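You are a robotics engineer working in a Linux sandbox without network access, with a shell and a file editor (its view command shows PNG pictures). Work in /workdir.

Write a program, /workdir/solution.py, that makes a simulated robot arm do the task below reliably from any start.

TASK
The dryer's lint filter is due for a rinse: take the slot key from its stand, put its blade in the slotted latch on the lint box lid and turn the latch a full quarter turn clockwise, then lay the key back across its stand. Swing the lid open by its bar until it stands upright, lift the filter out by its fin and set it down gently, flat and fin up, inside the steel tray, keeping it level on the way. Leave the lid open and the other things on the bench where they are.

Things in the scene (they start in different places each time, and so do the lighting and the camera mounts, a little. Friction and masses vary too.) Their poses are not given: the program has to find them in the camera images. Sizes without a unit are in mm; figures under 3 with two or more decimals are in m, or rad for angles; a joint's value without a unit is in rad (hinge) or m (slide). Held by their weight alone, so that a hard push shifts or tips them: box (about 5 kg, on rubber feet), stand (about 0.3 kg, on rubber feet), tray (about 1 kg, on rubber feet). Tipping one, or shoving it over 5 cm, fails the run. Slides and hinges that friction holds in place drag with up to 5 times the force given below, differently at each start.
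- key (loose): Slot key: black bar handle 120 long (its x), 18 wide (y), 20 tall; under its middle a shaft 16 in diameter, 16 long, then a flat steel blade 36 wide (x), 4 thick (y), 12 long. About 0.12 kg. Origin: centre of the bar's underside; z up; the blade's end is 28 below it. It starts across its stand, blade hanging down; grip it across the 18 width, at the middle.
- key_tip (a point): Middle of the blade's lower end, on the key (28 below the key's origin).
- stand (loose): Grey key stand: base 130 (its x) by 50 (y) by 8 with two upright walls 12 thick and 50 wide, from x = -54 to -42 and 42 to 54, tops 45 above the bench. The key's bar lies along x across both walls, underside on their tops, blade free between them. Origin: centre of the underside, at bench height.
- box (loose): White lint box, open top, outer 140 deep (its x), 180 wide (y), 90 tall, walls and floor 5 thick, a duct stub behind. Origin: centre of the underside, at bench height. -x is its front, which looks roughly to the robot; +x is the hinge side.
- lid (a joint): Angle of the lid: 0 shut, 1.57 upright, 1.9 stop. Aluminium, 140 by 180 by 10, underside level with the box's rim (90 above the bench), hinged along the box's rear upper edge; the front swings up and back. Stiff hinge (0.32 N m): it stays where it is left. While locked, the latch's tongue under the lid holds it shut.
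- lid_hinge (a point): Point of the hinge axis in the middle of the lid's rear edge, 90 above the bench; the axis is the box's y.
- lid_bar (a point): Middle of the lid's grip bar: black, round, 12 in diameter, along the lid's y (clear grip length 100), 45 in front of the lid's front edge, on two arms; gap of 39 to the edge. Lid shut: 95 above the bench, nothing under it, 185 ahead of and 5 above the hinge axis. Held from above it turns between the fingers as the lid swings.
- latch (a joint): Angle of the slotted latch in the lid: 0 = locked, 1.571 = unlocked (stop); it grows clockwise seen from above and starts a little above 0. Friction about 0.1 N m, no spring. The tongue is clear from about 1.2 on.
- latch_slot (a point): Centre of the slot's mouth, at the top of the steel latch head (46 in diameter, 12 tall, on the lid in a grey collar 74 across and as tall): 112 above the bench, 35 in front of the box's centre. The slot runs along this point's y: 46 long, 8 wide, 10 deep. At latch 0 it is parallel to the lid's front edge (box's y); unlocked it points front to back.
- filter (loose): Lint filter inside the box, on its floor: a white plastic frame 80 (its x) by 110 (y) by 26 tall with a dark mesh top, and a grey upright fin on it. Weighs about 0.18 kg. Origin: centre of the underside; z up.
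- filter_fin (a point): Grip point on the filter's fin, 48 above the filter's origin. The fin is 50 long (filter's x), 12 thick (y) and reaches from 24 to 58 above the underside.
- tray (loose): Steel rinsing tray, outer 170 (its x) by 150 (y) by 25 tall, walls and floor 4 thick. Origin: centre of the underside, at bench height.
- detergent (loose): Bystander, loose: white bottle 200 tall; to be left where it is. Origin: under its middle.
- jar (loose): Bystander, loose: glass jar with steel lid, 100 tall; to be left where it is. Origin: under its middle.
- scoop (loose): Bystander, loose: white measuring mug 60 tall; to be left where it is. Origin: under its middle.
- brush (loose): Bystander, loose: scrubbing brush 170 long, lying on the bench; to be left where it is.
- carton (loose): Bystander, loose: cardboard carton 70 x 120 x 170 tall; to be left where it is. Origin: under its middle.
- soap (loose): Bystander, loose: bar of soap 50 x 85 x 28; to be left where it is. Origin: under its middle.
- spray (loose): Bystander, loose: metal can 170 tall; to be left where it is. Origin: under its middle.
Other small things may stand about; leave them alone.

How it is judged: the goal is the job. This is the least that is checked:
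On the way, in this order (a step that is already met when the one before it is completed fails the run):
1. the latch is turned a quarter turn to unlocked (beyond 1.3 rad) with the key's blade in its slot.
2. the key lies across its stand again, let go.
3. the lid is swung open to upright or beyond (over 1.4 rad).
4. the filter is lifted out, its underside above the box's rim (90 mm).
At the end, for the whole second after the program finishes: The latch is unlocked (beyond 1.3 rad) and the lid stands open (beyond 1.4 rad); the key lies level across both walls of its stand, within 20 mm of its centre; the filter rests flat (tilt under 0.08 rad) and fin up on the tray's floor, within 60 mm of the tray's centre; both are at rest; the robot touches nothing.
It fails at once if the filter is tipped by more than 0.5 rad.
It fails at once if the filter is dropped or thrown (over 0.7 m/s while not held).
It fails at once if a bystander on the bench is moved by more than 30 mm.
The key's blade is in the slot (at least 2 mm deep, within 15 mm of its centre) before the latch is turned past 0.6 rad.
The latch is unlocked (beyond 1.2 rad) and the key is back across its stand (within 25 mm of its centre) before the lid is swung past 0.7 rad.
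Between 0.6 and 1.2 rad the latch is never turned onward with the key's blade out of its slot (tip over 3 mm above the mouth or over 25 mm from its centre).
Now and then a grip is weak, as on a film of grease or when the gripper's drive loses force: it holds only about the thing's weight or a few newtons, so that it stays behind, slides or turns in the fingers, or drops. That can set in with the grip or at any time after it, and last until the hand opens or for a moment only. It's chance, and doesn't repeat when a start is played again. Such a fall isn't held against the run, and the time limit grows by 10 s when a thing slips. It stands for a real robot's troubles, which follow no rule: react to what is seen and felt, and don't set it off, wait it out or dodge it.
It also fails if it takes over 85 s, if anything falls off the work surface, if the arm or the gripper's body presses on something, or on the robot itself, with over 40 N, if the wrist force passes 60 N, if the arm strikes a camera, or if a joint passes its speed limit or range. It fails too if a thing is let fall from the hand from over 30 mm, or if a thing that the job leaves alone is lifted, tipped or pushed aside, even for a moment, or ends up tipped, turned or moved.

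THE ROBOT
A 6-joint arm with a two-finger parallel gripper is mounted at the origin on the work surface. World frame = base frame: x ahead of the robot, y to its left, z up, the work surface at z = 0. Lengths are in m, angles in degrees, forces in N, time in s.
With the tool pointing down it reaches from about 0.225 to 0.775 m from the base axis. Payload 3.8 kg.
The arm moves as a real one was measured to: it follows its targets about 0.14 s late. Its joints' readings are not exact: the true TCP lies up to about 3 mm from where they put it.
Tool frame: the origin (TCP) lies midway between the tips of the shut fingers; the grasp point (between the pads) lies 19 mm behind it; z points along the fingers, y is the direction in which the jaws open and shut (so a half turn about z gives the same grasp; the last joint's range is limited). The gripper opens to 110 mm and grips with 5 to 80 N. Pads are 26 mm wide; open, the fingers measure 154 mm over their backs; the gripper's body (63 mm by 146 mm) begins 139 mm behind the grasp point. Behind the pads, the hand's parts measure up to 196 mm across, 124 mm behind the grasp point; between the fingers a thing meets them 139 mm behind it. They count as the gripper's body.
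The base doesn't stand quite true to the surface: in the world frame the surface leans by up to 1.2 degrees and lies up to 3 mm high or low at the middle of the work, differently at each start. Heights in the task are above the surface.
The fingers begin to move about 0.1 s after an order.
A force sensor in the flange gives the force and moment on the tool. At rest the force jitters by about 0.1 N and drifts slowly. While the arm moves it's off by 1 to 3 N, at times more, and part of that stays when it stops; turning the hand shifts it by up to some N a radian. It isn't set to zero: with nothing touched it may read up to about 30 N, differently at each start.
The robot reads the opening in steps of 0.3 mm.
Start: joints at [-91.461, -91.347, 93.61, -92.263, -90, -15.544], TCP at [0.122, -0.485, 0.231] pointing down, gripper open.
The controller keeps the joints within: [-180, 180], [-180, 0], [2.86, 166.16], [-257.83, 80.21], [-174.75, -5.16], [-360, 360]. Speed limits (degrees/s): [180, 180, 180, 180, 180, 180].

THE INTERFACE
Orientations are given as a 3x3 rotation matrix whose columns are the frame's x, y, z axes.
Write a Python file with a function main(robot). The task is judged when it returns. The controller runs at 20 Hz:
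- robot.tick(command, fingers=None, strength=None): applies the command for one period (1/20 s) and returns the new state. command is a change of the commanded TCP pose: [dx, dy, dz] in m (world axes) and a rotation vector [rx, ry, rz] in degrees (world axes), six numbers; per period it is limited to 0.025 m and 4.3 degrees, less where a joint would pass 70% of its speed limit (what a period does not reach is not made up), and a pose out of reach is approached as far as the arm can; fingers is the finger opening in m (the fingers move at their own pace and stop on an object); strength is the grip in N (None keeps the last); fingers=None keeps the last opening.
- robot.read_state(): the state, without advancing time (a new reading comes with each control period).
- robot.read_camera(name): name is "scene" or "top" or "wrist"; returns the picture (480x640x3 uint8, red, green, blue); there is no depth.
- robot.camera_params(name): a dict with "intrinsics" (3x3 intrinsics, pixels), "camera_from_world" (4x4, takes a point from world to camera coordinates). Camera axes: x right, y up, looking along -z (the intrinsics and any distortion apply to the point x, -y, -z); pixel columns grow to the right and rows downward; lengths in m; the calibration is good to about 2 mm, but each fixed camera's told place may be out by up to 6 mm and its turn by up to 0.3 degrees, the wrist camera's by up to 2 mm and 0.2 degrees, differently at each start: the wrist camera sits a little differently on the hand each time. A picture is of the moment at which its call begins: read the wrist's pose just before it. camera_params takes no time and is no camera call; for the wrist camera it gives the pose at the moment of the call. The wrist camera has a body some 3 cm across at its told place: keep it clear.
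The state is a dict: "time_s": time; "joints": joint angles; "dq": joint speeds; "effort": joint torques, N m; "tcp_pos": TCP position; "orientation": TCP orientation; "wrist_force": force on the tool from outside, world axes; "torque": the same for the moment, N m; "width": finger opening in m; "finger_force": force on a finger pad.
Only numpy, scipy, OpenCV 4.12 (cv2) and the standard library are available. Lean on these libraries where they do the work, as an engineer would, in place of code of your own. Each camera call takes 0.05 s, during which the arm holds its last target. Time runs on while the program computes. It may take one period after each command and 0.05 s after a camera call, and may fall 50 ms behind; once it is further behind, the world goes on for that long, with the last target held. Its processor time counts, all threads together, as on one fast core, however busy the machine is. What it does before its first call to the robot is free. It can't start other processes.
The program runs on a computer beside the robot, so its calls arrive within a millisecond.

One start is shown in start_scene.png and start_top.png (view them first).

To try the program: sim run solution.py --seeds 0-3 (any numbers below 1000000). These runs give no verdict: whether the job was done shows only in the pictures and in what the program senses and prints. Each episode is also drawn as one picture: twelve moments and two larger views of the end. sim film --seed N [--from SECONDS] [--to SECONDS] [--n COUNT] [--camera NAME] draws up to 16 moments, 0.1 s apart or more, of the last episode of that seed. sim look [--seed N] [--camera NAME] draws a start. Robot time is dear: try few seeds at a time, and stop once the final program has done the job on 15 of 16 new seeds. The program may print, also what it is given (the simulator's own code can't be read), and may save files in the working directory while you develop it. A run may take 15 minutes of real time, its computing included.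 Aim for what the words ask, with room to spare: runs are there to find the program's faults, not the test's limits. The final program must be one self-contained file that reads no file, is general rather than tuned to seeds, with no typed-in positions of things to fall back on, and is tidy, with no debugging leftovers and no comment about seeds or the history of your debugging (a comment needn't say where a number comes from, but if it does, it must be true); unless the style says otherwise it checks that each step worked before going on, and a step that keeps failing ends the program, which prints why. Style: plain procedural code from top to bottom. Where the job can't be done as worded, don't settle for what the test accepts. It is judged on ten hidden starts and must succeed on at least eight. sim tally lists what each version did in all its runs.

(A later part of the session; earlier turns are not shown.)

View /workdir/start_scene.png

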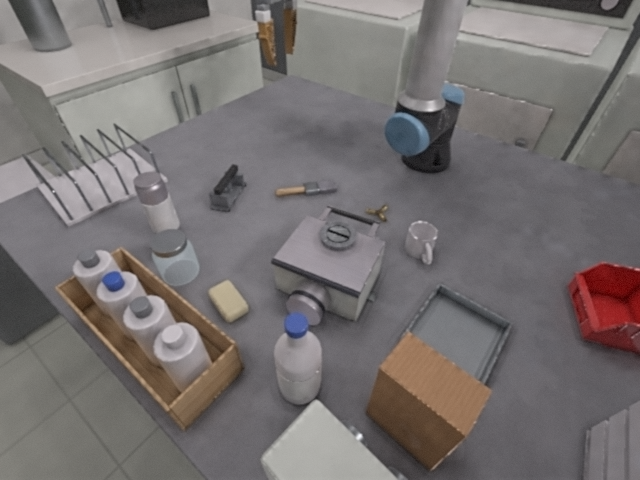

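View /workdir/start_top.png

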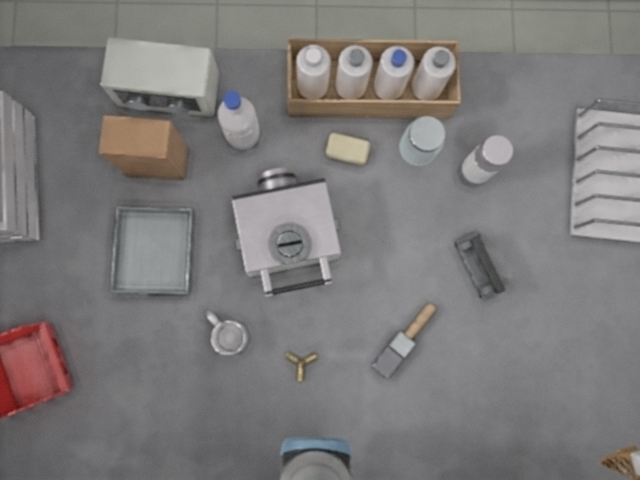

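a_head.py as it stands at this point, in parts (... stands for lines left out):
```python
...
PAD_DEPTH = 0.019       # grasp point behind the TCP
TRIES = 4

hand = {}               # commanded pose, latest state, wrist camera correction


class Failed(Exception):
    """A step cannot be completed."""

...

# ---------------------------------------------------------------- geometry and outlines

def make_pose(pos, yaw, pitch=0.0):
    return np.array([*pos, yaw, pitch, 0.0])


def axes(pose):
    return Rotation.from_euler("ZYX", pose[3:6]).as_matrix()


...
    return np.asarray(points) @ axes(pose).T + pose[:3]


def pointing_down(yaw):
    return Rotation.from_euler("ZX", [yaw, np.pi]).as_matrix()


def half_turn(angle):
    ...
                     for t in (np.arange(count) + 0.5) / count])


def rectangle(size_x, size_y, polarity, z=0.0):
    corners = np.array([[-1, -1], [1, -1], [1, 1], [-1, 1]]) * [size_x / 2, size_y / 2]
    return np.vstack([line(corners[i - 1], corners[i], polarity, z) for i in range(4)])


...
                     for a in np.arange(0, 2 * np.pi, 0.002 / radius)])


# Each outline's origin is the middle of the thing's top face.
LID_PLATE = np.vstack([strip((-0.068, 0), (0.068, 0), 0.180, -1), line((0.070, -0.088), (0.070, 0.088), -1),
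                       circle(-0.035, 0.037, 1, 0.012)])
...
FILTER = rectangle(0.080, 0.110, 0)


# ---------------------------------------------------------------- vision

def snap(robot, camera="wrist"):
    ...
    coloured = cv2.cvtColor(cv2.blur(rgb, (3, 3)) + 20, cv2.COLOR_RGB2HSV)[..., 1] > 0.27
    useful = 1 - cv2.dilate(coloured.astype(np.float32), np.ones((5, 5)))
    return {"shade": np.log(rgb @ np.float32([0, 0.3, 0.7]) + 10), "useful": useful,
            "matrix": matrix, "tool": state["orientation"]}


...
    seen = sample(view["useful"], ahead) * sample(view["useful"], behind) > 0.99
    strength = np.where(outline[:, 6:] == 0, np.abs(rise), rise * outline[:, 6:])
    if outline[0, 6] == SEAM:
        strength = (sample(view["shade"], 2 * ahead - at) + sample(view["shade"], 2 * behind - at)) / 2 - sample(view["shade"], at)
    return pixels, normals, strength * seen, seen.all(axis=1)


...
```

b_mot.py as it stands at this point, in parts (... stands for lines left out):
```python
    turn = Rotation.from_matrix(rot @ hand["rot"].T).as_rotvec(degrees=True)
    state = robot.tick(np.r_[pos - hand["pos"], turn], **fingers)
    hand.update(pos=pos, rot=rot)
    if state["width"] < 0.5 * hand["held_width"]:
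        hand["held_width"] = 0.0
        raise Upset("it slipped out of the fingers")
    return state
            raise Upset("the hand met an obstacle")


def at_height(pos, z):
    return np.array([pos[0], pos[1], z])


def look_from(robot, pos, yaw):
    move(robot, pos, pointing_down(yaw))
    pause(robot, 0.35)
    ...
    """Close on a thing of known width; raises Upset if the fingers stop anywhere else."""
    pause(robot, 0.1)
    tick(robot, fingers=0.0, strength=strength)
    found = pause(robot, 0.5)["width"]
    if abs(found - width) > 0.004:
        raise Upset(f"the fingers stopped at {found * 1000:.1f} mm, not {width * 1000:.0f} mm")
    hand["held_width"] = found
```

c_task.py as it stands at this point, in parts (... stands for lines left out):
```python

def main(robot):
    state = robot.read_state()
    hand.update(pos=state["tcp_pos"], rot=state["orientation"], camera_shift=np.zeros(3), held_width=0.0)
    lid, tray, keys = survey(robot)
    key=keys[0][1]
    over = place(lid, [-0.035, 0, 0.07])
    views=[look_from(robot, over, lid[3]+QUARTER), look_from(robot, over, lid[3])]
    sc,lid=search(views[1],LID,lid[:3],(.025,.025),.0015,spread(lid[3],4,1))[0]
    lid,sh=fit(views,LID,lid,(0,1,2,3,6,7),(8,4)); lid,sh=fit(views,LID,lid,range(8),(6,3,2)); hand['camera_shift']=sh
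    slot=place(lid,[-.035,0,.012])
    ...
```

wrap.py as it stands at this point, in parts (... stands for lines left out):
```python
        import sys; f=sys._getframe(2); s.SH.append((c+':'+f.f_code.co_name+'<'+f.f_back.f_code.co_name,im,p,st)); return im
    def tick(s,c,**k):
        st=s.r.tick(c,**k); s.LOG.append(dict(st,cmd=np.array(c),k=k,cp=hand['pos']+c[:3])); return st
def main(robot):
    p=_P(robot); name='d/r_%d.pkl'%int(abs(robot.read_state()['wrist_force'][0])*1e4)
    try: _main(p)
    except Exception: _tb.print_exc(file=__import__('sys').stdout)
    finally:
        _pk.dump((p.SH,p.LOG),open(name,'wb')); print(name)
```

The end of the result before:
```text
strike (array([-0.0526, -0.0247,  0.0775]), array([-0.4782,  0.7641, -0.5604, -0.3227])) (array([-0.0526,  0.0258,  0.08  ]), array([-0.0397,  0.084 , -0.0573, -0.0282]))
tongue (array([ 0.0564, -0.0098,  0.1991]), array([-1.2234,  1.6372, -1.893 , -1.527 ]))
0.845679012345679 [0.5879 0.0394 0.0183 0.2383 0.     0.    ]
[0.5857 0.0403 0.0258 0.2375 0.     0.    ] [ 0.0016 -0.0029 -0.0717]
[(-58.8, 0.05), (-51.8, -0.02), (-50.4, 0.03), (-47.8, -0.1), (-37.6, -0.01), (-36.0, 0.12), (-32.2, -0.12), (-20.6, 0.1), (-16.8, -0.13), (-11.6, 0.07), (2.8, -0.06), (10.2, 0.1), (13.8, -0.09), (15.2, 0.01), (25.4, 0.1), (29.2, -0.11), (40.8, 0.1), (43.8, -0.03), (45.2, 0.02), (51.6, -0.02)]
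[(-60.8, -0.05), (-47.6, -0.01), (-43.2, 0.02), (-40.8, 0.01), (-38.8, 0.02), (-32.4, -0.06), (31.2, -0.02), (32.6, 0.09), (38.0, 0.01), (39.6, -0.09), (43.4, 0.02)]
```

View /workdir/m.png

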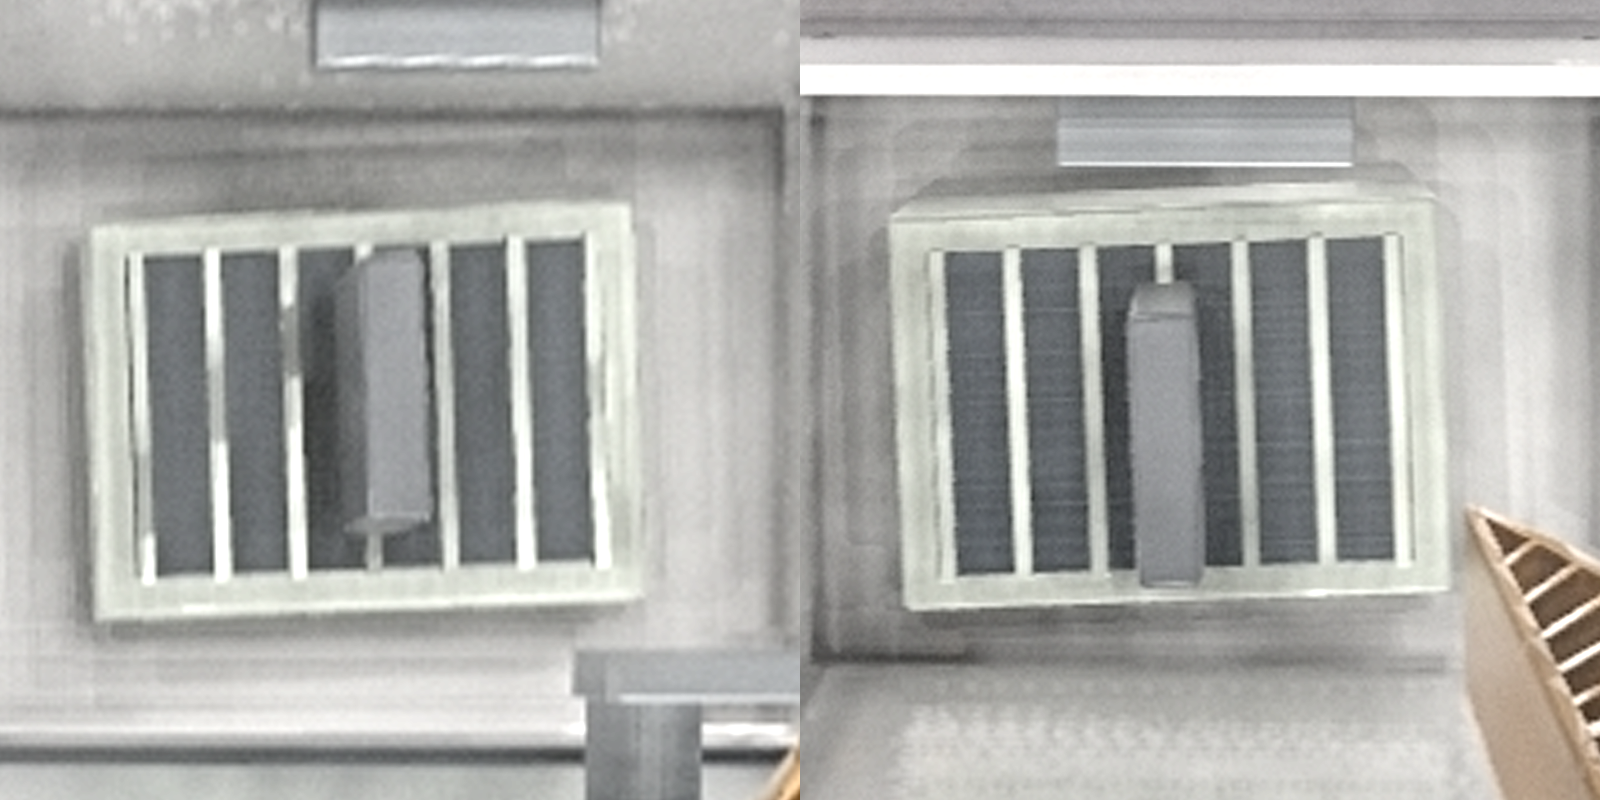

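```bash
cd /workdir; python3 - <<'E'
s=open('a_head.py').read()
s=s.replace('Rotation.from_euler("ZYX", pose[3:6])','Rotation.from_euler("ZXY", pose[[3, 5, 4]])')
s=s.replace('''def make_pose(pos, yaw, pitch=0.0):
    return np.array([*pos, yaw, pitch, 0.0])''','''def make_pose(pos, yaw):
    return np.array([*pos, yaw, 0.0, 0.0])''')
s=s.replace('''def pointing_down(yaw):
    return Rotation.from_euler("ZX", [yaw, np.pi]).as_matrix()
''','''def relative(pose, point):
    """A world point in the frame of a pose."""
    return (point[:3] - pose[:3]) @ axes(pose)


def at_height(pos, z):
    return np.array([pos[0], pos[1], z])


def facing(pose):
    """Tool orientation pointing onto a thing's top, with the jaws opening along the thing's y."""
    return axes(pose) @ np.diag([1, -1, -1])


def pointing_down(yaw):
    return facing(make_pose((0, 0, 0), yaw))
''')
s=s.replace('''def rectangle(size_x, size_y, polarity, z=0.0):
    corners = np.array([[-1, -1], [1, -1], [1, 1], [-1, 1]]) * [size_x / 2, size_y / 2]
    return np.vstack([line(corners[i - 1], corners[i], polarity, z) for i in range(4)])''','''def rectangle(size_x, size_y, polarity, y=0.0):
    corners = np.array([[-1, -1], [1, -1], [1, 1], [-1, 1]]) * [size_x / 2, size_y / 2] + [0, y]
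    return np.vstack([line(corners[i - 1], corners[i], polarity) for i in range(4)])''')
a=s.index("# Each outline's origin"); b=s.index("# ---------------------------------------------------------------- vision")
s=s[:a]+'''def shaft_and_blade(side):
    """What sticks out towards side * y from under the bar of a key that lies on its side."""
    return np.vstack([strip((0, side * 0.012), (0, side * 0.025), 0.016, 0, -0.008, 0.001),
                      rectangle(0.036, 0.012, 0, side * 0.032) - [0, 0, 0.006, 0, 0, 0, 0]])


# Each outline's origin is the middle of the thing's top face; the round bar's is on its axis.
BAR = strip((0, -0.048), (0, 0.048), 0.012, 1)
LID_ARMS = np.vstack([strip((-0.108, y), (-0.072, y), 0.012, -1) for y in (-0.056, 0.056)])
LID = np.vstack([strip((-0.068, 0), (0.068, 0), 0.180, -1), line((0.070, -0.088), (0.070, 0.088), -1),
                 circle(SLOT_ON_LID[0], 0.037, 1, SLOT_ON_LID[2]), BAR + [*BAR_ON_LID, 0, 0, 0, 0], LID_ARMS])
SLOT = rectangle(0.046, 0.008, 1)
KEY_SHAPE = rectangle(0.120, 0.018, 1)
KEY_RIM = np.vstack([strip((-0.057, 0), (0.057, 0), 0.0165, SEAM),
                     strip((0, -0.006), (0, 0.006), 0.1185, SEAM, spacing=0.0005)])
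TRAY = np.vstack([rectangle(0.170, 0.150, 0), rectangle(0.162, 0.142, 0)])
FILTER = np.vstack([*[rectangle(0.064, 0.012, 1, y) for y in (-0.0375, -0.0225, 0.0225, 0.0375)],
                    strip((-0.032, 0), (0.032, 0), 0.027, 1)])


'''+s[b:]
s=s.replace('''TRIES = 4

hand = {}               # commanded pose, latest state, wrist camera correction
''','''TRIES = 4

HINGE_ON_LID = np.array([0.070, 0.0, -0.010])   # from the middle of the lid's top face
BAR_ON_LID = np.array([-0.115, 0.0, -0.005])
SLOT_ON_LID = np.array([-0.035, 0.0, 0.012])
KEY_GRIP = 0.027        # TCP below the rounded upper rim of the key's bar
BLADE_REACH = 0.020     # end of the blade below the TCP
FIN_GRIP = 0.005        # TCP above the filter's mesh
FILTER_REACH = 0.031    # filter's underside below the TCP
SLIP_ROOM = 0.030       # how far a thing can slide down between the pads and still be held
LATCH_OPEN = 1.47
LID_UPRIGHT = 1.64      # a little past vertical, which gives the hand room in front of the latch's tongue

# Commanded pose ("pos", "rot"), finger opening on the held thing or 0 ("held_width"),
# and the wrist camera's offset from its told place, in tool axes ("camera_shift").
hand = {}
''')
s=s.replace('''"matrix": matrix, "tool": state["orientation"]}''','''"matrix": matrix, "tcp": state["tcp_pos"], "tool": state["orientation"]}''')
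s=s.replace('''        strength = (sample(view["shade"], 2 * ahead - at) + sample(view["shade"], 2 * behind - at)) / 2 - sample(view["shade"], at)
''','''        flanks = sample(view["shade"], 2 * ahead - at) + sample(view["shade"], 2 * behind - at)
        strength = flanks / 2 - sample(view["shade"], at)
''')
open('a_head.py','w').write(s)
s=open('b_mot.py').read()
a=s.index("def at_height"); b=s.index("def look_from"); s=s[:a]+'''def rise_to(robot, z, **pace):
    if hand["pos"][2] < z - 0.001:
        move(robot, at_height(hand["pos"], z), **pace)


'''+s[b:]
s=s.replace("if abs(found - width) > 0.004:","if not -0.0055 < found - width < 0.002:").replace('''    found = pause(robot, 0.5)["width"]''','''    found = pause(robot, 0.45)["width"]''')
s=s.replace('''    if state["width"] < 0.5 * hand["held_width"]:''','''    if hand["held_width"] and state["width"] < 0.5 * hand["held_width"]:''')
open('b_mot.py','w').write(s)
E
cat > c_task.py <<'E'

# ---------------------------------------------------------------- finding things

def survey(robot):
    """Rough poses from the fixed cameras: the lid, the tray, and candidates for the key, best first."""
    top, scene = snap(robot, "top"), snap(robot, "scene")
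    bench, half = np.array([0.5, 0.0, 0.0]), (0.25, 0.48)   # the bench ahead of the arm, within its reach
    _, lid = search(top, LID, bench + 0.100 * UP, half, 0.0025, spread(0, 42, 3))[0]
    _, tray = search(top, TRAY, bench + 0.025 * UP, half, 0.0025, spread(0, 88.5, 3))[0]

    def darkness(view, key):
        spine = project(view, place(key, np.linspace([-0.05, 0, 0], [0.05, 0, 0], 20)))
        return np.median(view["shade"][::8, ::8]) - np.percentile(sample(view["shade"], spine), 75)

    keys = []
    for contrast, stand in dark_patches(top, (0.125, 0.055), bench + 0.03 * UP, half, 10):
        if np.linalg.norm(relative(lid, stand)[:2]) < 0.15:
            continue
        above, key = search(top, KEY_SHAPE, at_height(stand, 0.063), (0.02, 0.02), 0.002, spread(stand[3], 21, 3))[0]
        aside, same = search(scene, KEY_SHAPE, at_height(key, 0.06), (0.012, 0.012), 0.002, spread(key[3], 3, 3))[0]
        keys.append((2 * contrast + above + aside + darkness(top, key) + darkness(scene, same), key))
    return lid, tray, [key for _, key in sorted(keys, key=lambda entry: -entry[0])]


def measure_box(robot, rough):
    """Pose of the shut lid and the latch's angle. Two views a quarter turn apart also calibrate the camera."""
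    above = place(rough, SLOT_ON_LID) + 0.06 * UP
    views = [look_from(robot, above, rough[3] + turn) for turn in (QUARTER, 0)]
    _, lid = search(views[1], LID, rough[:3], (0.025, 0.025), 0.0015, spread(rough[3], 5, 1))[0]
    lid, _ = fit(views, LID, lid, (0, 1, 2, 3, 6, 7), (8, 4))
    lid, hand["camera_shift"] = fit(views, LID, lid, range(8), (8, 4, 2))
    view = snap(robot)
    if support(view, LID, lid) < 0.6:
        raise Failed("cannot find the lint box")
    return lid, latch_angle(view, lid)


def latch_angle(view, lid):
    _, slot = search(view, SLOT, place(lid, SLOT_ON_LID), (0.005, 0.005), 0.0007,
                     spread(lid[3] + QUARTER / 2, 57, 3))[0]
    slot, _ = fit([view], SLOT, slot, (0, 1, 3))
    if support(view, SLOT, slot) < 0.6:
        raise Upset("cannot see the latch's slot")
    return lid[3] + QUARTER - slot[3]


def measure_tray(robot, rough):
    """Pose of the tray's rim, with the yaw of whichever side points most nearly ahead."""
    move(robot, at_height(rough, hand["pos"][2]), pointing_down(rough[3]))
    pause(robot, 0.35)
    views = [snap(robot), look_from(robot, place(rough, [0.03, -0.02, 0.16]), rough[3])]
    share, tray = max((measure(views[1], TRAY, make_pose(rough[:3], rough[3] + turn), 0.035, 6, 0.0012)
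                       for turn in (0, QUARTER)), key=lambda match: match[0])
    if share < 0.55:
        raise Failed("cannot find the tray")
    tray, _ = fit(views, TRAY, tray, range(4), (3, 2))
    return make_pose(tray[:3], half_turn(2 * tray[3]) / 2)


def look_at_key(robot, key, height=0.035):
    """A view from straight above the key's bar, clear of the fingers."""
    return look_from(robot, place(make_pose(key[:3], key[3]), [0.055, -0.02, height]), key[3])


def find_key_on_stand(robot, candidates):
    for rough in candidates[:3]:
        far = look_at_key(robot, rough, 0.17)
        share, key = measure(far, KEY_RIM, rough, 0.03, 30, count=6)
        if share < 0.5:
            continue
        near = look_at_key(robot, key)
        share, key = measure(near, KEY_RIM, key, 0.025, 9, count=6)
        if share > 0.8 and abs(key[2] - rough[2]) < 0.02:
            return fit([far, near], KEY_RIM, key, range(4), (3, 2))[0]
        rise_to(robot, 0.23)
    raise Failed("cannot find the key on its stand")


def find_again(robot, name, shape, outline, heights, viewing_height):
    """Full pose of a thing that was let go or lost near the hand and lies with its top near one of `heights`."""
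    spot = hand["pos"]
    release(robot, robot.read_state()["width"] + 0.015)
    rise_to(robot, viewing_height)
    tick(robot, fingers=0.11)
    for offset in ([0, 0, 0], [-0.12, 0, 0], [0.09, 0, 0]):
        centre = spot + offset
        views = [look_from(robot, at_height(centre + [0.03, side, 0], viewing_height), 0) for side in (0.01, -0.05)]
        matches = [match for z in heights for match in
                   search(views[1], shape, at_height(centre, z), (0.12, 0.16), 0.0018, spread(0, 88, 4), 3)]
        poses = []
        for _, pose in sorted(matches, key=lambda match: -match[0])[:8]:
            pose, _ = fit(views, shape, pose, range(4), (10, 5))
            poses.append(fit(views, outline, pose, range(6 if outline is FILTER else 5))[0])
        shares = [min(support(view, outline, pose) for view in views) for pose in poses]
        if max(shares) > 0.65:
            return poses[np.argmax(shares)]
    raise Failed(f"cannot find the {name} again")


# ---------------------------------------------------------------- key and latch

def key_travel_height(job):
    return place(job["lid"], SLOT_ON_LID)[2] + BLADE_REACH + SLIP_ROOM


def key_in_hand(robot, expected, free):
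    """Pose of the held key relative to the TCP (z up), as the wrist camera sees it."""
    view = snap(robot)
    tool = np.c_[view["tool"] @ np.diag([1, -1, -1]), view["tcp"]]
    view["matrix"] = view["matrix"] @ np.vstack([tool, [0, 0, 0, 1]])
    key, _ = fit([view], KEY_RIM, expected, free)
    return support(view, KEY_RIM, key), key


def check_key_grip(robot, job):
    share, key = key_in_hand(robot, job["gripped"], (0, 2, 4))
    moved = key - job["gripped"]
    if share < 0.5 or np.linalg.norm(moved[:3]) > 0.004 or abs(moved[4]) > 0.1:
        raise Upset("the key shifted in the fingers")


def take_key(robot, job, key):
    """Grip the upright key across the middle of its bar and lift it."""
    tick(robot, fingers=0.05)
    move(robot, place(key, [0, 0, 0.012]), facing(key))
    move(robot, place(key, [0, 0, -KEY_GRIP]), speed=0.1)
    grip(robot, 0.018, 60)
    _, job["gripped"] = key_in_hand(robot, make_pose(KEY_GRIP * UP, 0), range(5))
    rise_to(robot, hand["pos"][2] + 0.025, accel=0.6)
    check_key_grip(robot, job)
    move(robot, at_height(hand["pos"], max(hand["pos"][2], key_travel_height(job))), pointing_down(key[3]), accel=0.8)


def look_at_latch(robot, job):
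    """Read the latch's angle from beside it, on the stand's side, so that the held key does not hide it."""
    lid = job["lid"]
    side = np.sign(relative(lid, job["key_home"])[1])
    beside = place(lid, SLOT_ON_LID + [0.015, side * 0.05, 0])
    job["latch"] = latch_angle(look_from(robot, at_height(beside, key_travel_height(job)), lid[3]), lid)


def insert_key(robot, job):
    slot = place(job["lid"], SLOT_ON_LID)
    mouth = slot[2] + BLADE_REACH
    move(robot, at_height(slot, key_travel_height(job)), pointing_down(job["lid"][3] + QUARTER - job["latch"]),
         accel=0.8)
    check_key_grip(robot, job)
    move(robot, at_height(slot, mouth + 0.005), accel=0.6)
    across = hand["rot"][:, 1]
    for offset in (0, 0.0025, -0.0025):
        move(robot, at_height(slot + offset * across, mouth + 0.005))
        touched = lower_until_contact(robot, mouth - 0.015)
        if touched is None:
            release(robot, 0.05)
            raise Upset("the key gave way in the fingers at the bottom of the slot")
        if touched < mouth - 0.005:
            move(robot, at_height(hand["pos"], touched + 0.0015))
            return
        rise_to(robot, mouth + 0.005)
    raise Upset("the blade does not enter the slot")


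def turn_key(robot, job):
    """Turn clockwise until the latch's stop is felt, then free the blade and pull it out."""
    unlocked = job["lid"][3]
    yaw = unlocked + QUARTER - job["latch"]
    job["latch"] = None
    idle = pause(robot, 0.2)
    torques, step = [], 0.0
    while yaw > unlocked - np.radians(16):     # the blade's play in the slot takes up about half of this
        step = np.clip(0.25 * (yaw - unlocked + np.radians(5)), np.radians(0.5), min(step + 0.01, np.radians(2.5)))
        yaw -= step
        state = tick(robot, rot=pointing_down(yaw))
        torques.append(state["torque"][2] - idle["torque"][2])
        if state["width"] > hand["held_width"] + 0.005:
            release(robot, 0.06)
            raise Upset("the key twisted the fingers open")
        at_stop = yaw < unlocked - np.radians(6) and len(torques) > 12 and torques[-1] > np.median(torques[-12:]) + 0.2
        if at_stop or torques[-1] > 1.3 or np.linalg.norm(state["wrist_force"] - idle["wrist_force"]) > 35:
            break
    move(robot, hand["pos"], pointing_down(yaw + np.radians(10)))
    pause(robot, 0.1)
    rise_to(robot, key_travel_height(job), accel=0.6)
    check_key_grip(robot, job)


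def lay_key(robot, job):
    """Lay the held key across the stand, where it first lay, and let go."""
    home = job["key_home"]
    resting = home[2] - KEY_GRIP
    rise_to(robot, key_travel_height(job), accel=0.6)
    move(robot, at_height(home, hand["pos"][2]), facing(home), accel=0.8)
    move(robot, at_height(home, resting + SLIP_ROOM), accel=0.8)
    try:
        check_key_grip(robot, job)
    except Upset as trouble:
        print(f"feeling for the stand: {trouble}")
    else:
        move(robot, at_height(home, resting + 0.006), accel=0.6)
    lower_until_contact(robot, resting - 0.008)
    release(robot, 0.05)
    rise_to(robot, home[2] + 0.02)


def right_key(robot, job, key, side):
    """Put a key that lies on its side across the stand, then press its blade down so that it rolls upright."""
    home = job["key_home"]
    tick(robot, fingers=0.068)
    move(robot, place(key, [0, side * 0.014, 0.02]), facing(key))
    move(robot, place(key, [0, side * 0.014, -0.008]), speed=0.06)
    if lower_until_contact(robot, hand["pos"][2] - 0.007) is not None:
        move(robot, hand["pos"] + 0.0015 * UP)
    grip(robot, 0.048, 30)
    rise_to(robot, key_travel_height(job), accel=0.8)
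    over = place(home, [0, -side * 0.002, 0])
    move(robot, at_height(over, hand["pos"][2]), facing(home), accel=0.8)
    move(robot, over, accel=0.8)
    lower_until_contact(robot, home[2] - 0.024)
    release(robot, 0.07)
    rise_to(robot, home[2] + 0.005)
    move(robot, place(home, [0, -side * 0.018, 0.005]))    # one fingertip over the blade
    move(robot, hand["pos"] - 0.044 * UP, speed=0.05)
    release(robot, 0.09)
    rise_to(robot, home[2] + 0.02)


def key_on_stand(robot, job):
    """Pose of the key if it is seen lying upright and level across the stand, else None."""
    home = job["key_home"]
    view = look_at_key(robot, home)
    share, key = measure(view, KEY_RIM, home, 0.025, 15)
    return key if share > 0.75 and abs(key[2] - home[2]) < 0.006 and not blade_side(view, key) else None


def blade_side(view, key):
    """The side (+1 or -1 along its y) to which the blade of a fallen key points; 0 if it is hidden under the bar."""
    left, right = (support(view, shaft_and_blade(side), fit([view], shaft_and_blade(side), key, (0, 1), (4, 2))[0])
                   for side in (1, -1))
    return int(np.sign(left - right)) if max(left, right) > 0.7 and abs(left - right) > 0.2 else 0


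def recover_key(robot, job):
    """After a slip: the pose at which the key can be gripped upright again."""
    lid, home = job["lid"], job["key_home"]
    if hand["held_width"]:
        lay_key(robot, job)
    if np.linalg.norm(relative(home, hand["pos"])[:2]) < 0.03:
        release(robot, 0.06)
        rise_to(robot, home[2] + 0.02)
        key = key_on_stand(robot, job)
        if key is not None:
            return key
    on_bench, on_lid, in_slot = home[2] - 0.047, lid[2] + 0.020, lid[2] + 0.049
    key = find_again(robot, "key", KEY_SHAPE, KEY_RIM, (on_bench, home[2], on_lid, in_slot), lid[2] + 0.12)
    view = look_at_key(robot, key, max(0.05, lid[2] + 0.035 - key[2]))
    key, _ = fit([view], KEY_RIM, key, (0, 1, 3))
    side = blade_side(view, key)
    move(robot, at_height(key, hand["pos"][2]))
    if side:
        right_key(robot, job, key, side)
        key = key_on_stand(robot, job)
        if key is None:
            raise Upset("the fallen key did not roll upright on its stand")
    elif np.linalg.norm(key[:3] - at_height(place(lid, SLOT_ON_LID), in_slot)) < 0.02:
        lean = relative(key, place(lid, SLOT_ON_LID))[1]
        key = make_pose(at_height(place(key, [0, lean, 0]), in_slot), half_turn(key[3] - QUARTER / 2) + QUARTER / 2)
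    return key


def unlock(robot, job):
    """Unlock the latch with the key and lay the key back."""
    key = job.pop("key") if "key" in job else recover_key(robot, job)
    take_key(robot, job, key)
    if job["latch"] is None:
        look_at_latch(robot, job)
    if job["latch"] < LATCH_OPEN:
        insert_key(robot, job)
        turn_key(robot, job)
        look_at_latch(robot, job)
    lay_key(robot, job)
    key = key_on_stand(robot, job)
    if key is None:
        raise Upset("the key is not lying across its stand")
    job["key"] = key
    if np.linalg.norm(relative(job["key_home"], key)[:2]) > 0.006:
        raise Upset("the key lies off centre on its stand")
    if job["latch"] < LATCH_OPEN:
        raise Upset(f"the latch stands at only {job['latch']:.2f} rad")
    print(f"latch at {job['latch']:.2f} rad, key back on its stand")


# ---------------------------------------------------------------- lid

def swung(lid, angle):
    """Pose of the lid when opened by angle."""
    pose = lid + [0, 0, 0, 0, angle, 0]
    pose[:3] += place(lid, HINGE_ON_LID) - place(pose, HINGE_ON_LID)
    return pose


def bar_position(lid, angle):
    return place(swung(lid, angle), BAR_ON_LID)


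def look_at_lid(robot, job):
    """Let go of the bar, step back from it and read the lid's angle."""
    lid = job["lid"]
    release(robot, 0.036)
    rise_to(robot, bar_position(lid, job["lid_angle"])[2] + 0.045)
    tick(robot, fingers=0.11)
    view = look_from(robot, at_height(bar_position(lid, job["lid_angle"]) - 0.03 * axes(lid)[:, 0], hand["pos"][2]),
                     lid[3])

    def match(angle):
        parts = (BAR, make_pose(bar_position(lid, angle), lid[3])), (LID_ARMS, swung(lid, angle))
        return sum(np.tanh(edge_profiles(view, *part, [-1.0, 0.0, 1.0])[2] / 0.2).mean() for part in parts)

    angle = max(np.arange(0, 1.92, 0.008), key=match)
    if match(angle) < 0.5:
        raise Upset("cannot see the lid's bar")
    job.update(lid_angle=angle, lid_seen=True)


def open_lid(robot, job):
    """Lead the bar along its arc, yielding to forces across the arc."""
    lid = job["lid"]
    if not job["lid_seen"]:
        look_at_lid(robot, job)
    start, job["lid_seen"] = job["lid_angle"], False
    bar = bar_position(lid, start)
    tick(robot, fingers=0.036)
    rise_to(robot, bar[2] + 0.05)
    move(robot, bar + 0.05 * UP, pointing_down(lid[3] + QUARTER))
    move(robot, bar - PAD_DEPTH * UP, speed=0.14)
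    idle = pause(robot, 0.2)["wrist_force"]
    grip(robot, 0.012, 30)
    give = np.zeros(3)
    for t in np.linspace(0, 1, 20 + int(40 * abs(LID_UPRIGHT - start))):
        job["lid_angle"] = start + (LID_UPRIGHT - start) * t * t * (3 - 2 * t)
        force = tick(robot, bar_position(lid, job["lid_angle"]) - PAD_DEPTH * UP + give)["wrist_force"] - idle
        if np.linalg.norm(force) > 35:
            halt(robot)
            raise Upset("the lid resists")
        along = axes(swung(lid, job["lid_angle"]))[:, 2]
        give = np.clip(give + 1.5e-5 * (force - along * (force @ along)), -0.006, 0.006)
    pause(robot, 0.2)
    look_at_lid(robot, job)
    if job["lid_angle"] < QUARTER:
        raise Upset(f"the lid stands at only {job['lid_angle']:.2f} rad")
    print(f"lid at {job['lid_angle']:.2f} rad")


# ---------------------------------------------------------------- filter

def filter_in_box(robot, lid):
    """Pose of the filter's top if it is seen on the box's floor, else None."""
    move(robot, at_height(place(lid, [-0.02, -0.02, 0]), hand["pos"][2]), pointing_down(lid[3]))
    tick(robot, fingers=0.11)
    view = look_from(robot, place(lid, [-0.005, -0.02, 0.04]), lid[3])
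    on_floor = place(lid, [0, 0, -0.069])
    share, pose = measure(view, FILTER, make_pose(on_floor, lid[3]), 0.035, 30, 0.001)
    if share < 0.75 or abs(pose[2] - on_floor[2]) > 0.008:
        return None
    return fit([view], FILTER, make_pose(at_height(pose, on_floor[2]), pose[3]), (0, 1, 3))[0]


def in_tray(tray, pose):
    x, y, z = relative(tray, pose)
    return np.hypot(x, y) < 0.03 and abs(z - 0.005) < 0.008 and np.hypot(*pose[4:]) < 0.08


def carry_filter(robot, job, pose):
    """Take the filter by its fin and set it down level in the middle of the tray."""
    lid, tray = job["lid"], job["tray"]
    tick(robot, fingers=0.04)
    move(robot, at_height(place(pose, [0, 0, 0.05]), hand["pos"][2]), facing(pose))
    move(robot, place(pose, [0, 0, 0.05]), speed=0.25)
    move(robot, place(pose, [0, 0, FIN_GRIP]), speed=0.1)
    grip(robot, 0.012, 50)
    move(robot, hand["pos"] + 0.010 * UP, accel=0.4)
    x, y, _ = relative(lid, pose)
    if abs(x) < 0.04 and abs(y) < 0.04:
        move(robot, at_height(place(lid, [0.003, 0, 0]), hand["pos"][2] + 0.005), pointing_down(lid[3]), accel=0.4)
    if abs(y) < 0.16:
        clear = lid[2] - 0.010 + FILTER_REACH + SLIP_ROOM
        rise_to(robot, clear, accel=0.6)
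        beside = place(lid, [-0.025, np.sign(relative(lid, tray)[1]) * 0.18, 0])
        move(robot, at_height(beside, clear), pointing_down(lid[3]), accel=0.8)
    resting = tray[2] - 0.021 + FILTER_REACH
    over_rim = tray[2] + FILTER_REACH + SLIP_ROOM
    rise_to(robot, over_rim, accel=0.6)
    move(robot, at_height(tray, over_rim), facing(tray), accel=0.8)
    move(robot, at_height(tray, resting + SLIP_ROOM), accel=0.6)
    lower_until_contact(robot, resting - 0.007, speed=0.015)
    release(robot, 0.05)


def move_filter(robot, job):
    lid, tray = job["lid"], job["tray"]
    pose = None
    if not job["filter_touched"] or np.linalg.norm(relative(lid, hand["pos"])[:2]) < 0.04:
        if job["filter_touched"]:
            if hand["held_width"]:
                lower_until_contact(robot, lid[2] - 0.1 + FILTER_REACH, speed=0.025)
            release(robot, 0.04)
            rise_to(robot, lid[2] + 0.06)
        pose = filter_in_box(robot, lid)
    elif hand["held_width"]:
        lower_until_contact(robot, tray[2] - 0.03 + FILTER_REACH, speed=0.025)
        release(robot, 0.04)
    job["filter_touched"] = True
    if pose is None:
        heights = tray[2] + 0.003, tray[2] + 0.018, lid[2] - 0.04, lid[2] + 0.016
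        pose = find_again(robot, "filter", FILTER, FILTER, heights, lid[2] + 0.21)
    if not in_tray(tray, pose):
        carry_filter(robot, job, pose)
        rise_to(robot, tray[2] + 0.08)
        tick(robot, fingers=0.11)
        view = look_from(robot, place(tray, [0.01, -0.02, 0.11]), tray[3])
        _, pose = measure(view, FILTER, make_pose(tray[:3] + 0.005 * UP, tray[3]), 0.03, 12, 0.001)
        pose, _ = fit([view], FILTER, pose, range(6))
        if support(view, FILTER, pose) < 0.7 or not in_tray(tray, pose):
            raise Upset("the filter is not lying flat in the tray")
    print(f"filter in the tray, {1000 * np.linalg.norm(relative(tray, pose)[:2]):.0f} mm from its centre")


# ---------------------------------------------------------------- the job

def persist(step, robot, job):
    """Run a step until it has checked its own result; each new try starts from what is then seen."""
    for _ in range(TRIES):
        try:
            return step(robot, job)
        except Upset as trouble:
            print(f"{step.__name__}, at {robot.read_state()['time_s']:.1f} s: {trouble}")
    raise Failed(f"{step.__name__} went wrong {TRIES} times")


def main(robot):
    state = robot.read_state()
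    hand.update(pos=state["tcp_pos"], rot=state["orientation"], held_width=0.0, camera_shift=np.zeros(3))
    try:
        lid, tray, candidates = survey(robot)
        lid, latch = measure_box(robot, lid)
        key = find_key_on_stand(robot, candidates)
        job = {"lid": lid, "latch": latch, "key": key, "key_home": key,
               "lid_angle": 0.0, "lid_seen": True, "filter_touched": False}
        persist(unlock, robot, job)
        persist(open_lid, robot, job)
        above_lid = hand["pos"][2]
        job["tray"] = measure_tray(robot, tray)
        rise_to(robot, above_lid)
        persist(move_filter, robot, job)
    except (Failed, Upset) as trouble:
        print(f"stopped: {trouble}")
E
python3 - <<'E'
s=open('/workdir/wrap.py').read()
s=s.replace("def main(robot):",'''_TR=[]
def _trace(n):
    f=globals()[n]
    def g(*a,**k):
        r=f(*a,**k); _TR.append('%.1f %s %s'%(_p.read_state()['time_s'],n,str(r).replace('np.float64','').replace('array',''))); return r
    globals()[n]=g
for _n in 'measure_box measure latch_angle find_key_on_stand key_in_hand lower_until_contact measure_tray filter_in_box find_again blade_side recover_key'.split(): _trace(_n)
_it=in_tray
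def in_tray(t,p): _TR.append('in_tray %s %s'%(relative(t,p),p[3:])); return _it(t,p)
def main(robot):
    global _p''').replace("p=_P(robot);","_p=p=_P(robot);").replace("; print(name)","; print(name); open(name[:-3]+'txt','w').write('\\n'.join(_TR)+'\\n')")
open('/workdir/wrap.py','w').write(s)
E
cat > go.sh <<'E'
# usage: go.sh seeds [extra file]
cat a_head.py b_mot.py c_task.py > solution.py; cat solution.py wrap.py $2 > dev.py
sim run dev.py --seeds $1 > o.txt; grep -v "printed:" o.txt
awk '/^seed [0-9]+:/{s=$2+0} /d\/r_.*pkl/{f=$1; sub(/pkl$/,"",f); system("mv " f "pkl d/e" s ".pkl; mv " f "txt d/e" s ".txt")}' o.txt
E
bash go.sh 2-3; cat d/e2.txt d/e3.txt
```

```text
seed 2: ran (66.31 s, 1.91 s of it while the program computed)
  peaks (forces smoothed over 0.04 s; joint_speed as a share of its limit): {'wrist_N': 14.12, 'joint_speed': 0.43}
    latch at 1.58 rad, key back on its stand
    open_lid, at 39.2 s: the lid stands at only 1.57 rad
    lid at 1.64 rad
    filter in the tray, 0 mm from its centre
    d/r_3496.pkl
seed 3: ran (66.23 s, 1.93 s of it while the program computed)
  peaks (forces smoothed over 0.04 s; joint_speed as a share of its limit): {'wrist_N': 15.75, 'joint_speed': 0.43}
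    latch at 1.57 rad, key back on its stand
    open_lid, at 39.0 s: the lid stands at only 1.57 rad
    lid at 1.64 rad
    filter in the tray, 0 mm from its centre
    d/r_40608.pkl
seed 2 drawn, picture: /workdir/pics/film_25_2.png
seed 3 drawn, picture: /workdir/pics/film_25_3.png
2 run
6.1 latch_angle 0.1339586565107156
6.1 measure_box (([ 0.5697, -0.0228,  0.0972, -0.1794,  0.0031,  0.008 ]), (0.1339586565107156))
7.9 measure ((0.9074074074074074), ([ 0.4837, -0.3253,  0.0528, -0.4827,  0.    ,  0.    ]))
9.2 measure ((1.0), ([ 0.4835, -0.3246,  0.0545, -0.4867,  0.    ,  0.    ]))
9.2 find_key_on_stand [ 0.4835 -0.3248  0.0543 -0.486   0.      0.    ]
11.0 key_in_hand ((0.9629629629629629), ([-0.0004, -0.0009,  0.0213, -0.01  ,  0.0748,  0.    ]))
11.6 key_in_hand ((0.9753086419753086), ([-0.0004, -0.0009,  0.0222, -0.01  ,  0.0629,  0.    ]))
14.4 key_in_hand ((0.9753086419753086), ([-0.0002, -0.0009,  0.0213, -0.01  ,  0.0562,  0.    ]))
16.9 lower_until_contact 0.11661914432588302
21.0 key_in_hand ((0.9753086419753086), ([-0.0002, -0.0009,  0.0218, -0.01  ,  0.0787,  0.    ]))
21.9 latch_angle 1.5756719304614306
24.3 key_in_hand ((0.9753086419753086), ([-0.0005, -0.0009,  0.0223, -0.01  ,  0.0745,  0.    ]))
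25.8 lower_until_contact 0.027200306553390407
27.6 measure ((0.9808917197452229), ([ 0.4833, -0.3251,  0.0546, -0.4855,  0.    ,  0.    ]))
27.6 blade_side 0
50.1 measure ((0.9816971713810316), ([ 0.5104,  0.3434,  0.0268, -0.2445,  0.    ,  0.    ]))
50.3 measure ((0.7138263665594855), ([0.5048, 0.3373, 0.0322, 1.3296, 0.    , 0.    ]))
50.3 measure_tray [ 0.5111  0.3435  0.0281 -0.2464  0.      0.    ]
53.7 measure ((1.0), ([ 0.5747, -0.0257,  0.031 , -0.2063,  0.    ,  0.    ]))
53.7 filter_in_box [ 0.5754 -0.0259  0.0282 -0.206   0.      0.    ]
in_tray [ 0.1525 -0.3426  0.    ] [-0.206  0.     0.   ]
63.1 lower_until_contact 0.037679908736437645
65.0 measure ((1.0), ([ 0.5107,  0.3435,  0.035 , -0.2475,  0.    ,  0.    ]))
in_tray [-0.0004 -0.0001  0.0068] [-0.2464 -0.0048  0.0146]
6.0 latch_angle 0.24488389579739045
6.0 measure_box (([ 0.5591, -0.028 ,  0.0963,  0.038 , -0.0182, -0.0022]), (0.24488389579739045))
7.9 measure ((0.9320987654320988), ([ 0.5203, -0.3544,  0.0549, -0.4279,  0.    ,  0.    ]))
9.2 measure ((0.9753086419753086), ([ 0.5201, -0.3532,  0.0571, -0.428 ,  0.    ,  0.    ]))
9.2 find_key_on_stand [ 0.5202 -0.3535  0.057  -0.4276  0.      0.    ]
11.0 key_in_hand ((1.0), ([-0.0006,  0.0005,  0.0271,  0.0049, -0.0375,  0.    ]))
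11.6 key_in_hand ((1.0), ([-0.0007,  0.0005,  0.0275,  0.0049, -0.031 ,  0.    ]))
14.4 key_in_hand ((0.9878048780487805), ([-0.0006,  0.0005,  0.0276,  0.0049, -0.0477,  0.    ]))
16.8 lower_until_contact 0.11679774251012048
20.7 key_in_hand ((1.0), ([-0.0006,  0.0005,  0.0277,  0.0049, -0.039 ,  0.    ]))
21.6 latch_angle 1.5689006421643739
24.0 key_in_hand ((1.0), ([-0.0007,  0.0005,  0.0277,  0.0049, -0.0273,  0.    ]))
25.5 lower_until_contact 0.02985490616709223
27.3 measure ((0.9810126582278481), ([ 0.5202, -0.3537,  0.0573, -0.4265,  0.    ,  0.    ]))
27.3 blade_side 0
49.8 measure ((0.9898477157360406), ([0.4698, 0.3255, 0.0232, 0.0095, 0.    , 0.    ]))
49.9 measure ((0.7366666666666667), ([0.4649, 0.3142, 0.0295, 1.5851, 0.    , 0.    ]))
49.9 measure_tray [0.4701 0.3255 0.023  0.0103 0.     0.    ]
53.5 measure ((1.0), ([ 0.5651, -0.0232,  0.0308, -0.042 ,  0.    ,  0.    ]))
53.5 filter_in_box [ 0.5661 -0.0232  0.0273 -0.0423  0.      0.    ]
in_tray [ 0.0923 -0.3496  0.0042] [-0.0423  0.      0.    ]
63.0 lower_until_contact 0.03133975785892563
64.9 measure ((1.0), ([0.4703, 0.3254, 0.0297, 0.0108, 0.    , 0.    ]))
in_tray [ 0.0001 -0.0001  0.0065] [ 0.0115 -0.0187  0.0036]
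```

View /workdir/pics/film_25_2.png

```bash
cd /workdir; cat > lg.py <<'E'
import sys,pickle,numpy as np
np.set_printoptions(precision=4,suppress=True,linewidth=160)
SH,LOG=pickle.load(open(f'd/e{sys.argv[1]}.pkl','rb')); a,b,n=float(sys.argv[2]),float(sys.argv[3]),int(sys.argv[4])
L=[l for l in LOG if a<l['time_s']<b]
for l in L[::n]: print('%.2f'%l['time_s'],l['tcp_pos'],'%.0f'%np.degrees(np.arctan2(l['orientation'][1,0],l['orientation'][0,0])),(l['wrist_force']-L[0]['wrist_force']).round(1),'%.2f'%(l['torque'][2]-L[0]['torque'][2]),'%.1f %.1f'%(l['width']*1e3,l['finger_force']))
E
python3 lg.py 3 30.5 37.5 4
```

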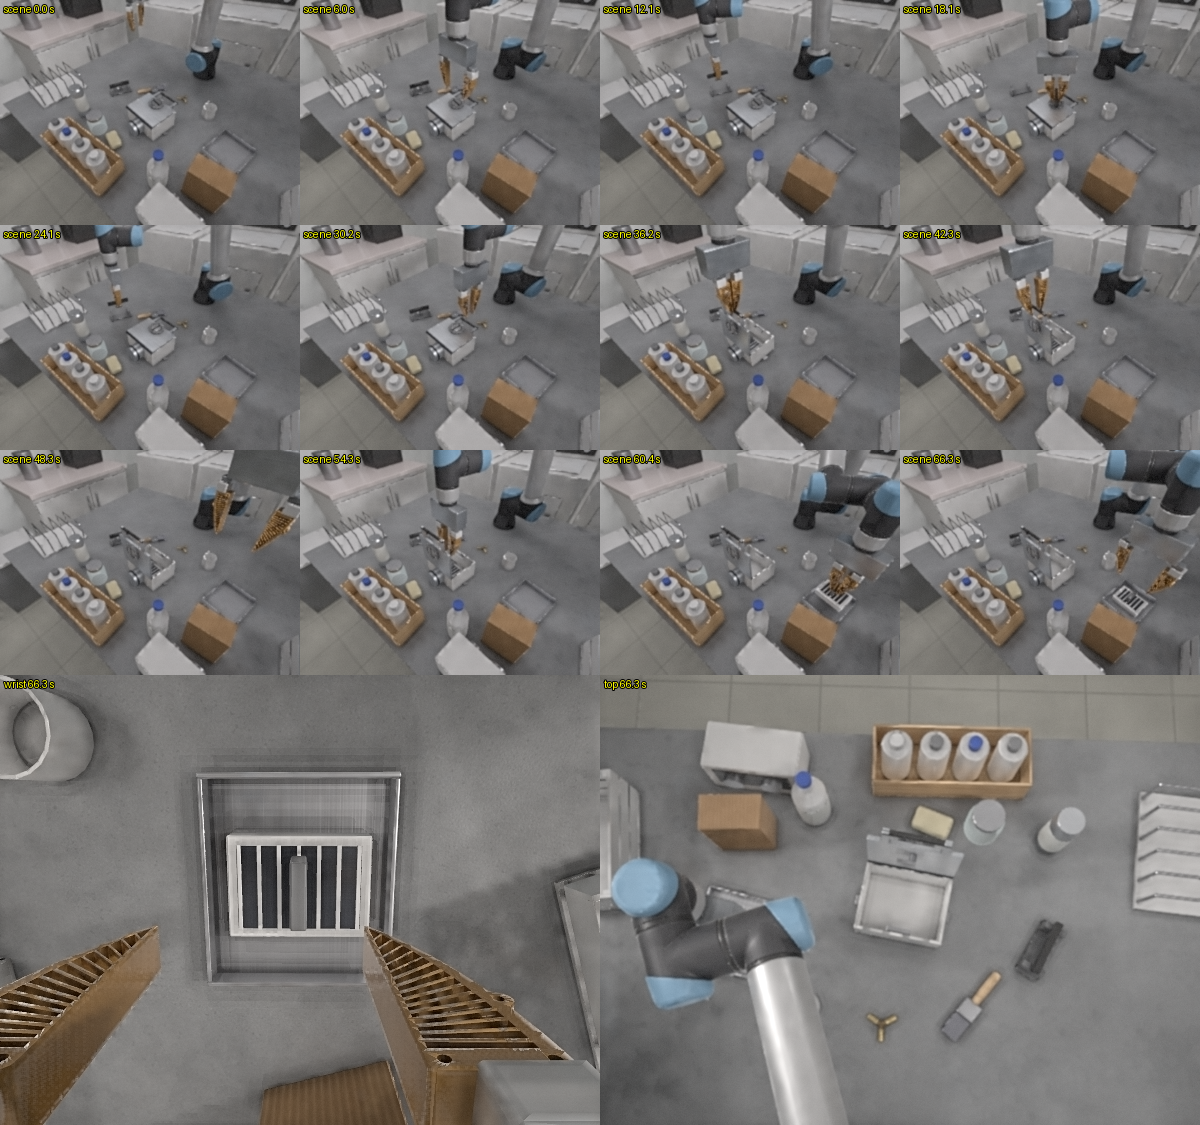

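```text
30.52 [ 0.4444 -0.0325  0.099 ] 92 [0. 0. 0.] 0.00 36.0 0.0
30.72 [ 0.4442 -0.0324  0.0771] 92 [ 0.1 -0.1  1.2] -0.00 36.0 0.0
30.92 [ 0.4442 -0.0324  0.0706] 92 [ 0.3 -0.5  1. ] 0.00 36.0 0.0
31.12 [ 0.4443 -0.0324  0.0702] 92 [-0.1 -0.7  1.2] 0.00 36.0 0.0
31.32 [ 0.4441 -0.0324  0.0701] 92 [-2.2 -0.8  2.3] -0.01 8.7 30.0
31.52 [ 0.4441 -0.0324  0.0701] 92 [-2.1 -0.8  2.6] -0.02 8.7 30.0
31.72 [ 0.444  -0.0324  0.0702] 92 [ 0.3 -1.5 -2.2] -0.02 8.7 30.0
31.92 [ 0.444  -0.0324  0.0724] 92 [ 3.1 -1.4 -8. ] -0.03 8.7 30.0
32.12 [ 0.4443 -0.0324  0.0783] 92 [ 1.8 -1.5 -7.5] -0.02 8.7 30.0
32.32 [ 0.445  -0.0324  0.0875] 92 [ 0.6 -2.  -8.1] -0.03 8.7 30.0
32.52 [ 0.4466 -0.0324  0.0994] 92 [-1.2 -2.2 -8.5] -0.02 8.7 30.0
32.72 [ 0.4496 -0.0323  0.1137] 92 [-2.9 -1.6 -7. ] -0.01 8.7 30.0
32.92 [ 0.4543 -0.0322  0.1297] 92 [-6.4 -2.  -5.6] 0.01 8.7 30.0
33.12 [ 0.4613 -0.032   0.147 ] 92 [-6.4 -1.6 -5.2] 0.02 8.7 30.0
33.32 [ 0.4707 -0.0317  0.1646] 92 [-6.  -3.4 -4.3] -0.00 8.7 30.2
33.52 [ 0.4825 -0.0314  0.1819] 92 [-6.7 -2.3 -3.4] -0.00 8.7 30.2
33.72 [ 0.4966 -0.0309  0.1981] 92 [-5.8 -1.1 -4.2] 0.00 8.7 30.1
33.92 [ 0.5126 -0.0304  0.2126] 92 [-6.1 -1.7 -4.6] 0.02 8.7 30.0
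34.12 [ 0.5301 -0.0297  0.225 ] 92 [-5.8 -2.5 -2.5] 0.01 9.0 30.0
34.32 [ 0.5483 -0.0291  0.235 ] 92 [-5.9 -1.6 -3.4] -0.01 9.0 30.0
34.52 [ 0.5665 -0.0284  0.2426] 92 [-7.7 -0.8  1.1] 0.01 9.0 30.0
34.72 [ 0.5842 -0.0278  0.2486] 92 [-9.1 -0.9  7.2] 0.02 9.0 30.0
34.92 [ 0.6004 -0.0272  0.2525] 92 [-8.6 -1.   9.4] 0.01 9.0 30.0
35.12 [ 0.6147 -0.0266  0.2547] 92 [-8.1 -1.2  9.1] 0.01 8.7 30.1
35.32 [ 0.6264 -0.0262  0.2556] 92 [-7.2 -1.2  7.5] 0.01 8.7 30.1
35.52 [ 0.6352 -0.0258  0.2559] 92 [-7.3 -0.6  7.6] -0.01 8.7 30.1
35.72 [ 0.6406 -0.0256  0.2559] 92 [-5.9 -1.3  7.3] -0.01 8.7 30.1
35.92 [ 0.6424 -0.0256  0.256 ] 92 [-6.3 -0.9  5.9] 0.00 8.7 30.1
36.12 [ 0.6429 -0.0255  0.256 ] 92 [-3.  -0.4  3.3] -0.00 18.0 2.1
36.32 [ 0.6429 -0.0255  0.2561] 92 [-3.7 -0.7  4.8] 0.00 35.6 2.0
36.52 [ 0.6427 -0.0255  0.2578] 92 [-3.1 -1.  -4. ] 0.00 36.0 1.4
36.72 [ 0.6432 -0.0255  0.2811] 92 [-0.1 -0.2  0.2] 0.00 36.0 0.0
36.92 [ 0.6435 -0.0255  0.3103] 92 [-0.6 -0.7  1.9] 0.01 36.0 0.0
37.12 [ 0.643  -0.0255  0.3166] 91 [ 1.4 -0.4  0.1] 0.00 81.5 0.0
37.32 [ 0.6411 -0.0255  0.317 ] 86 [1.3 0.1 1.3] -0.03 109.5 0.0
```

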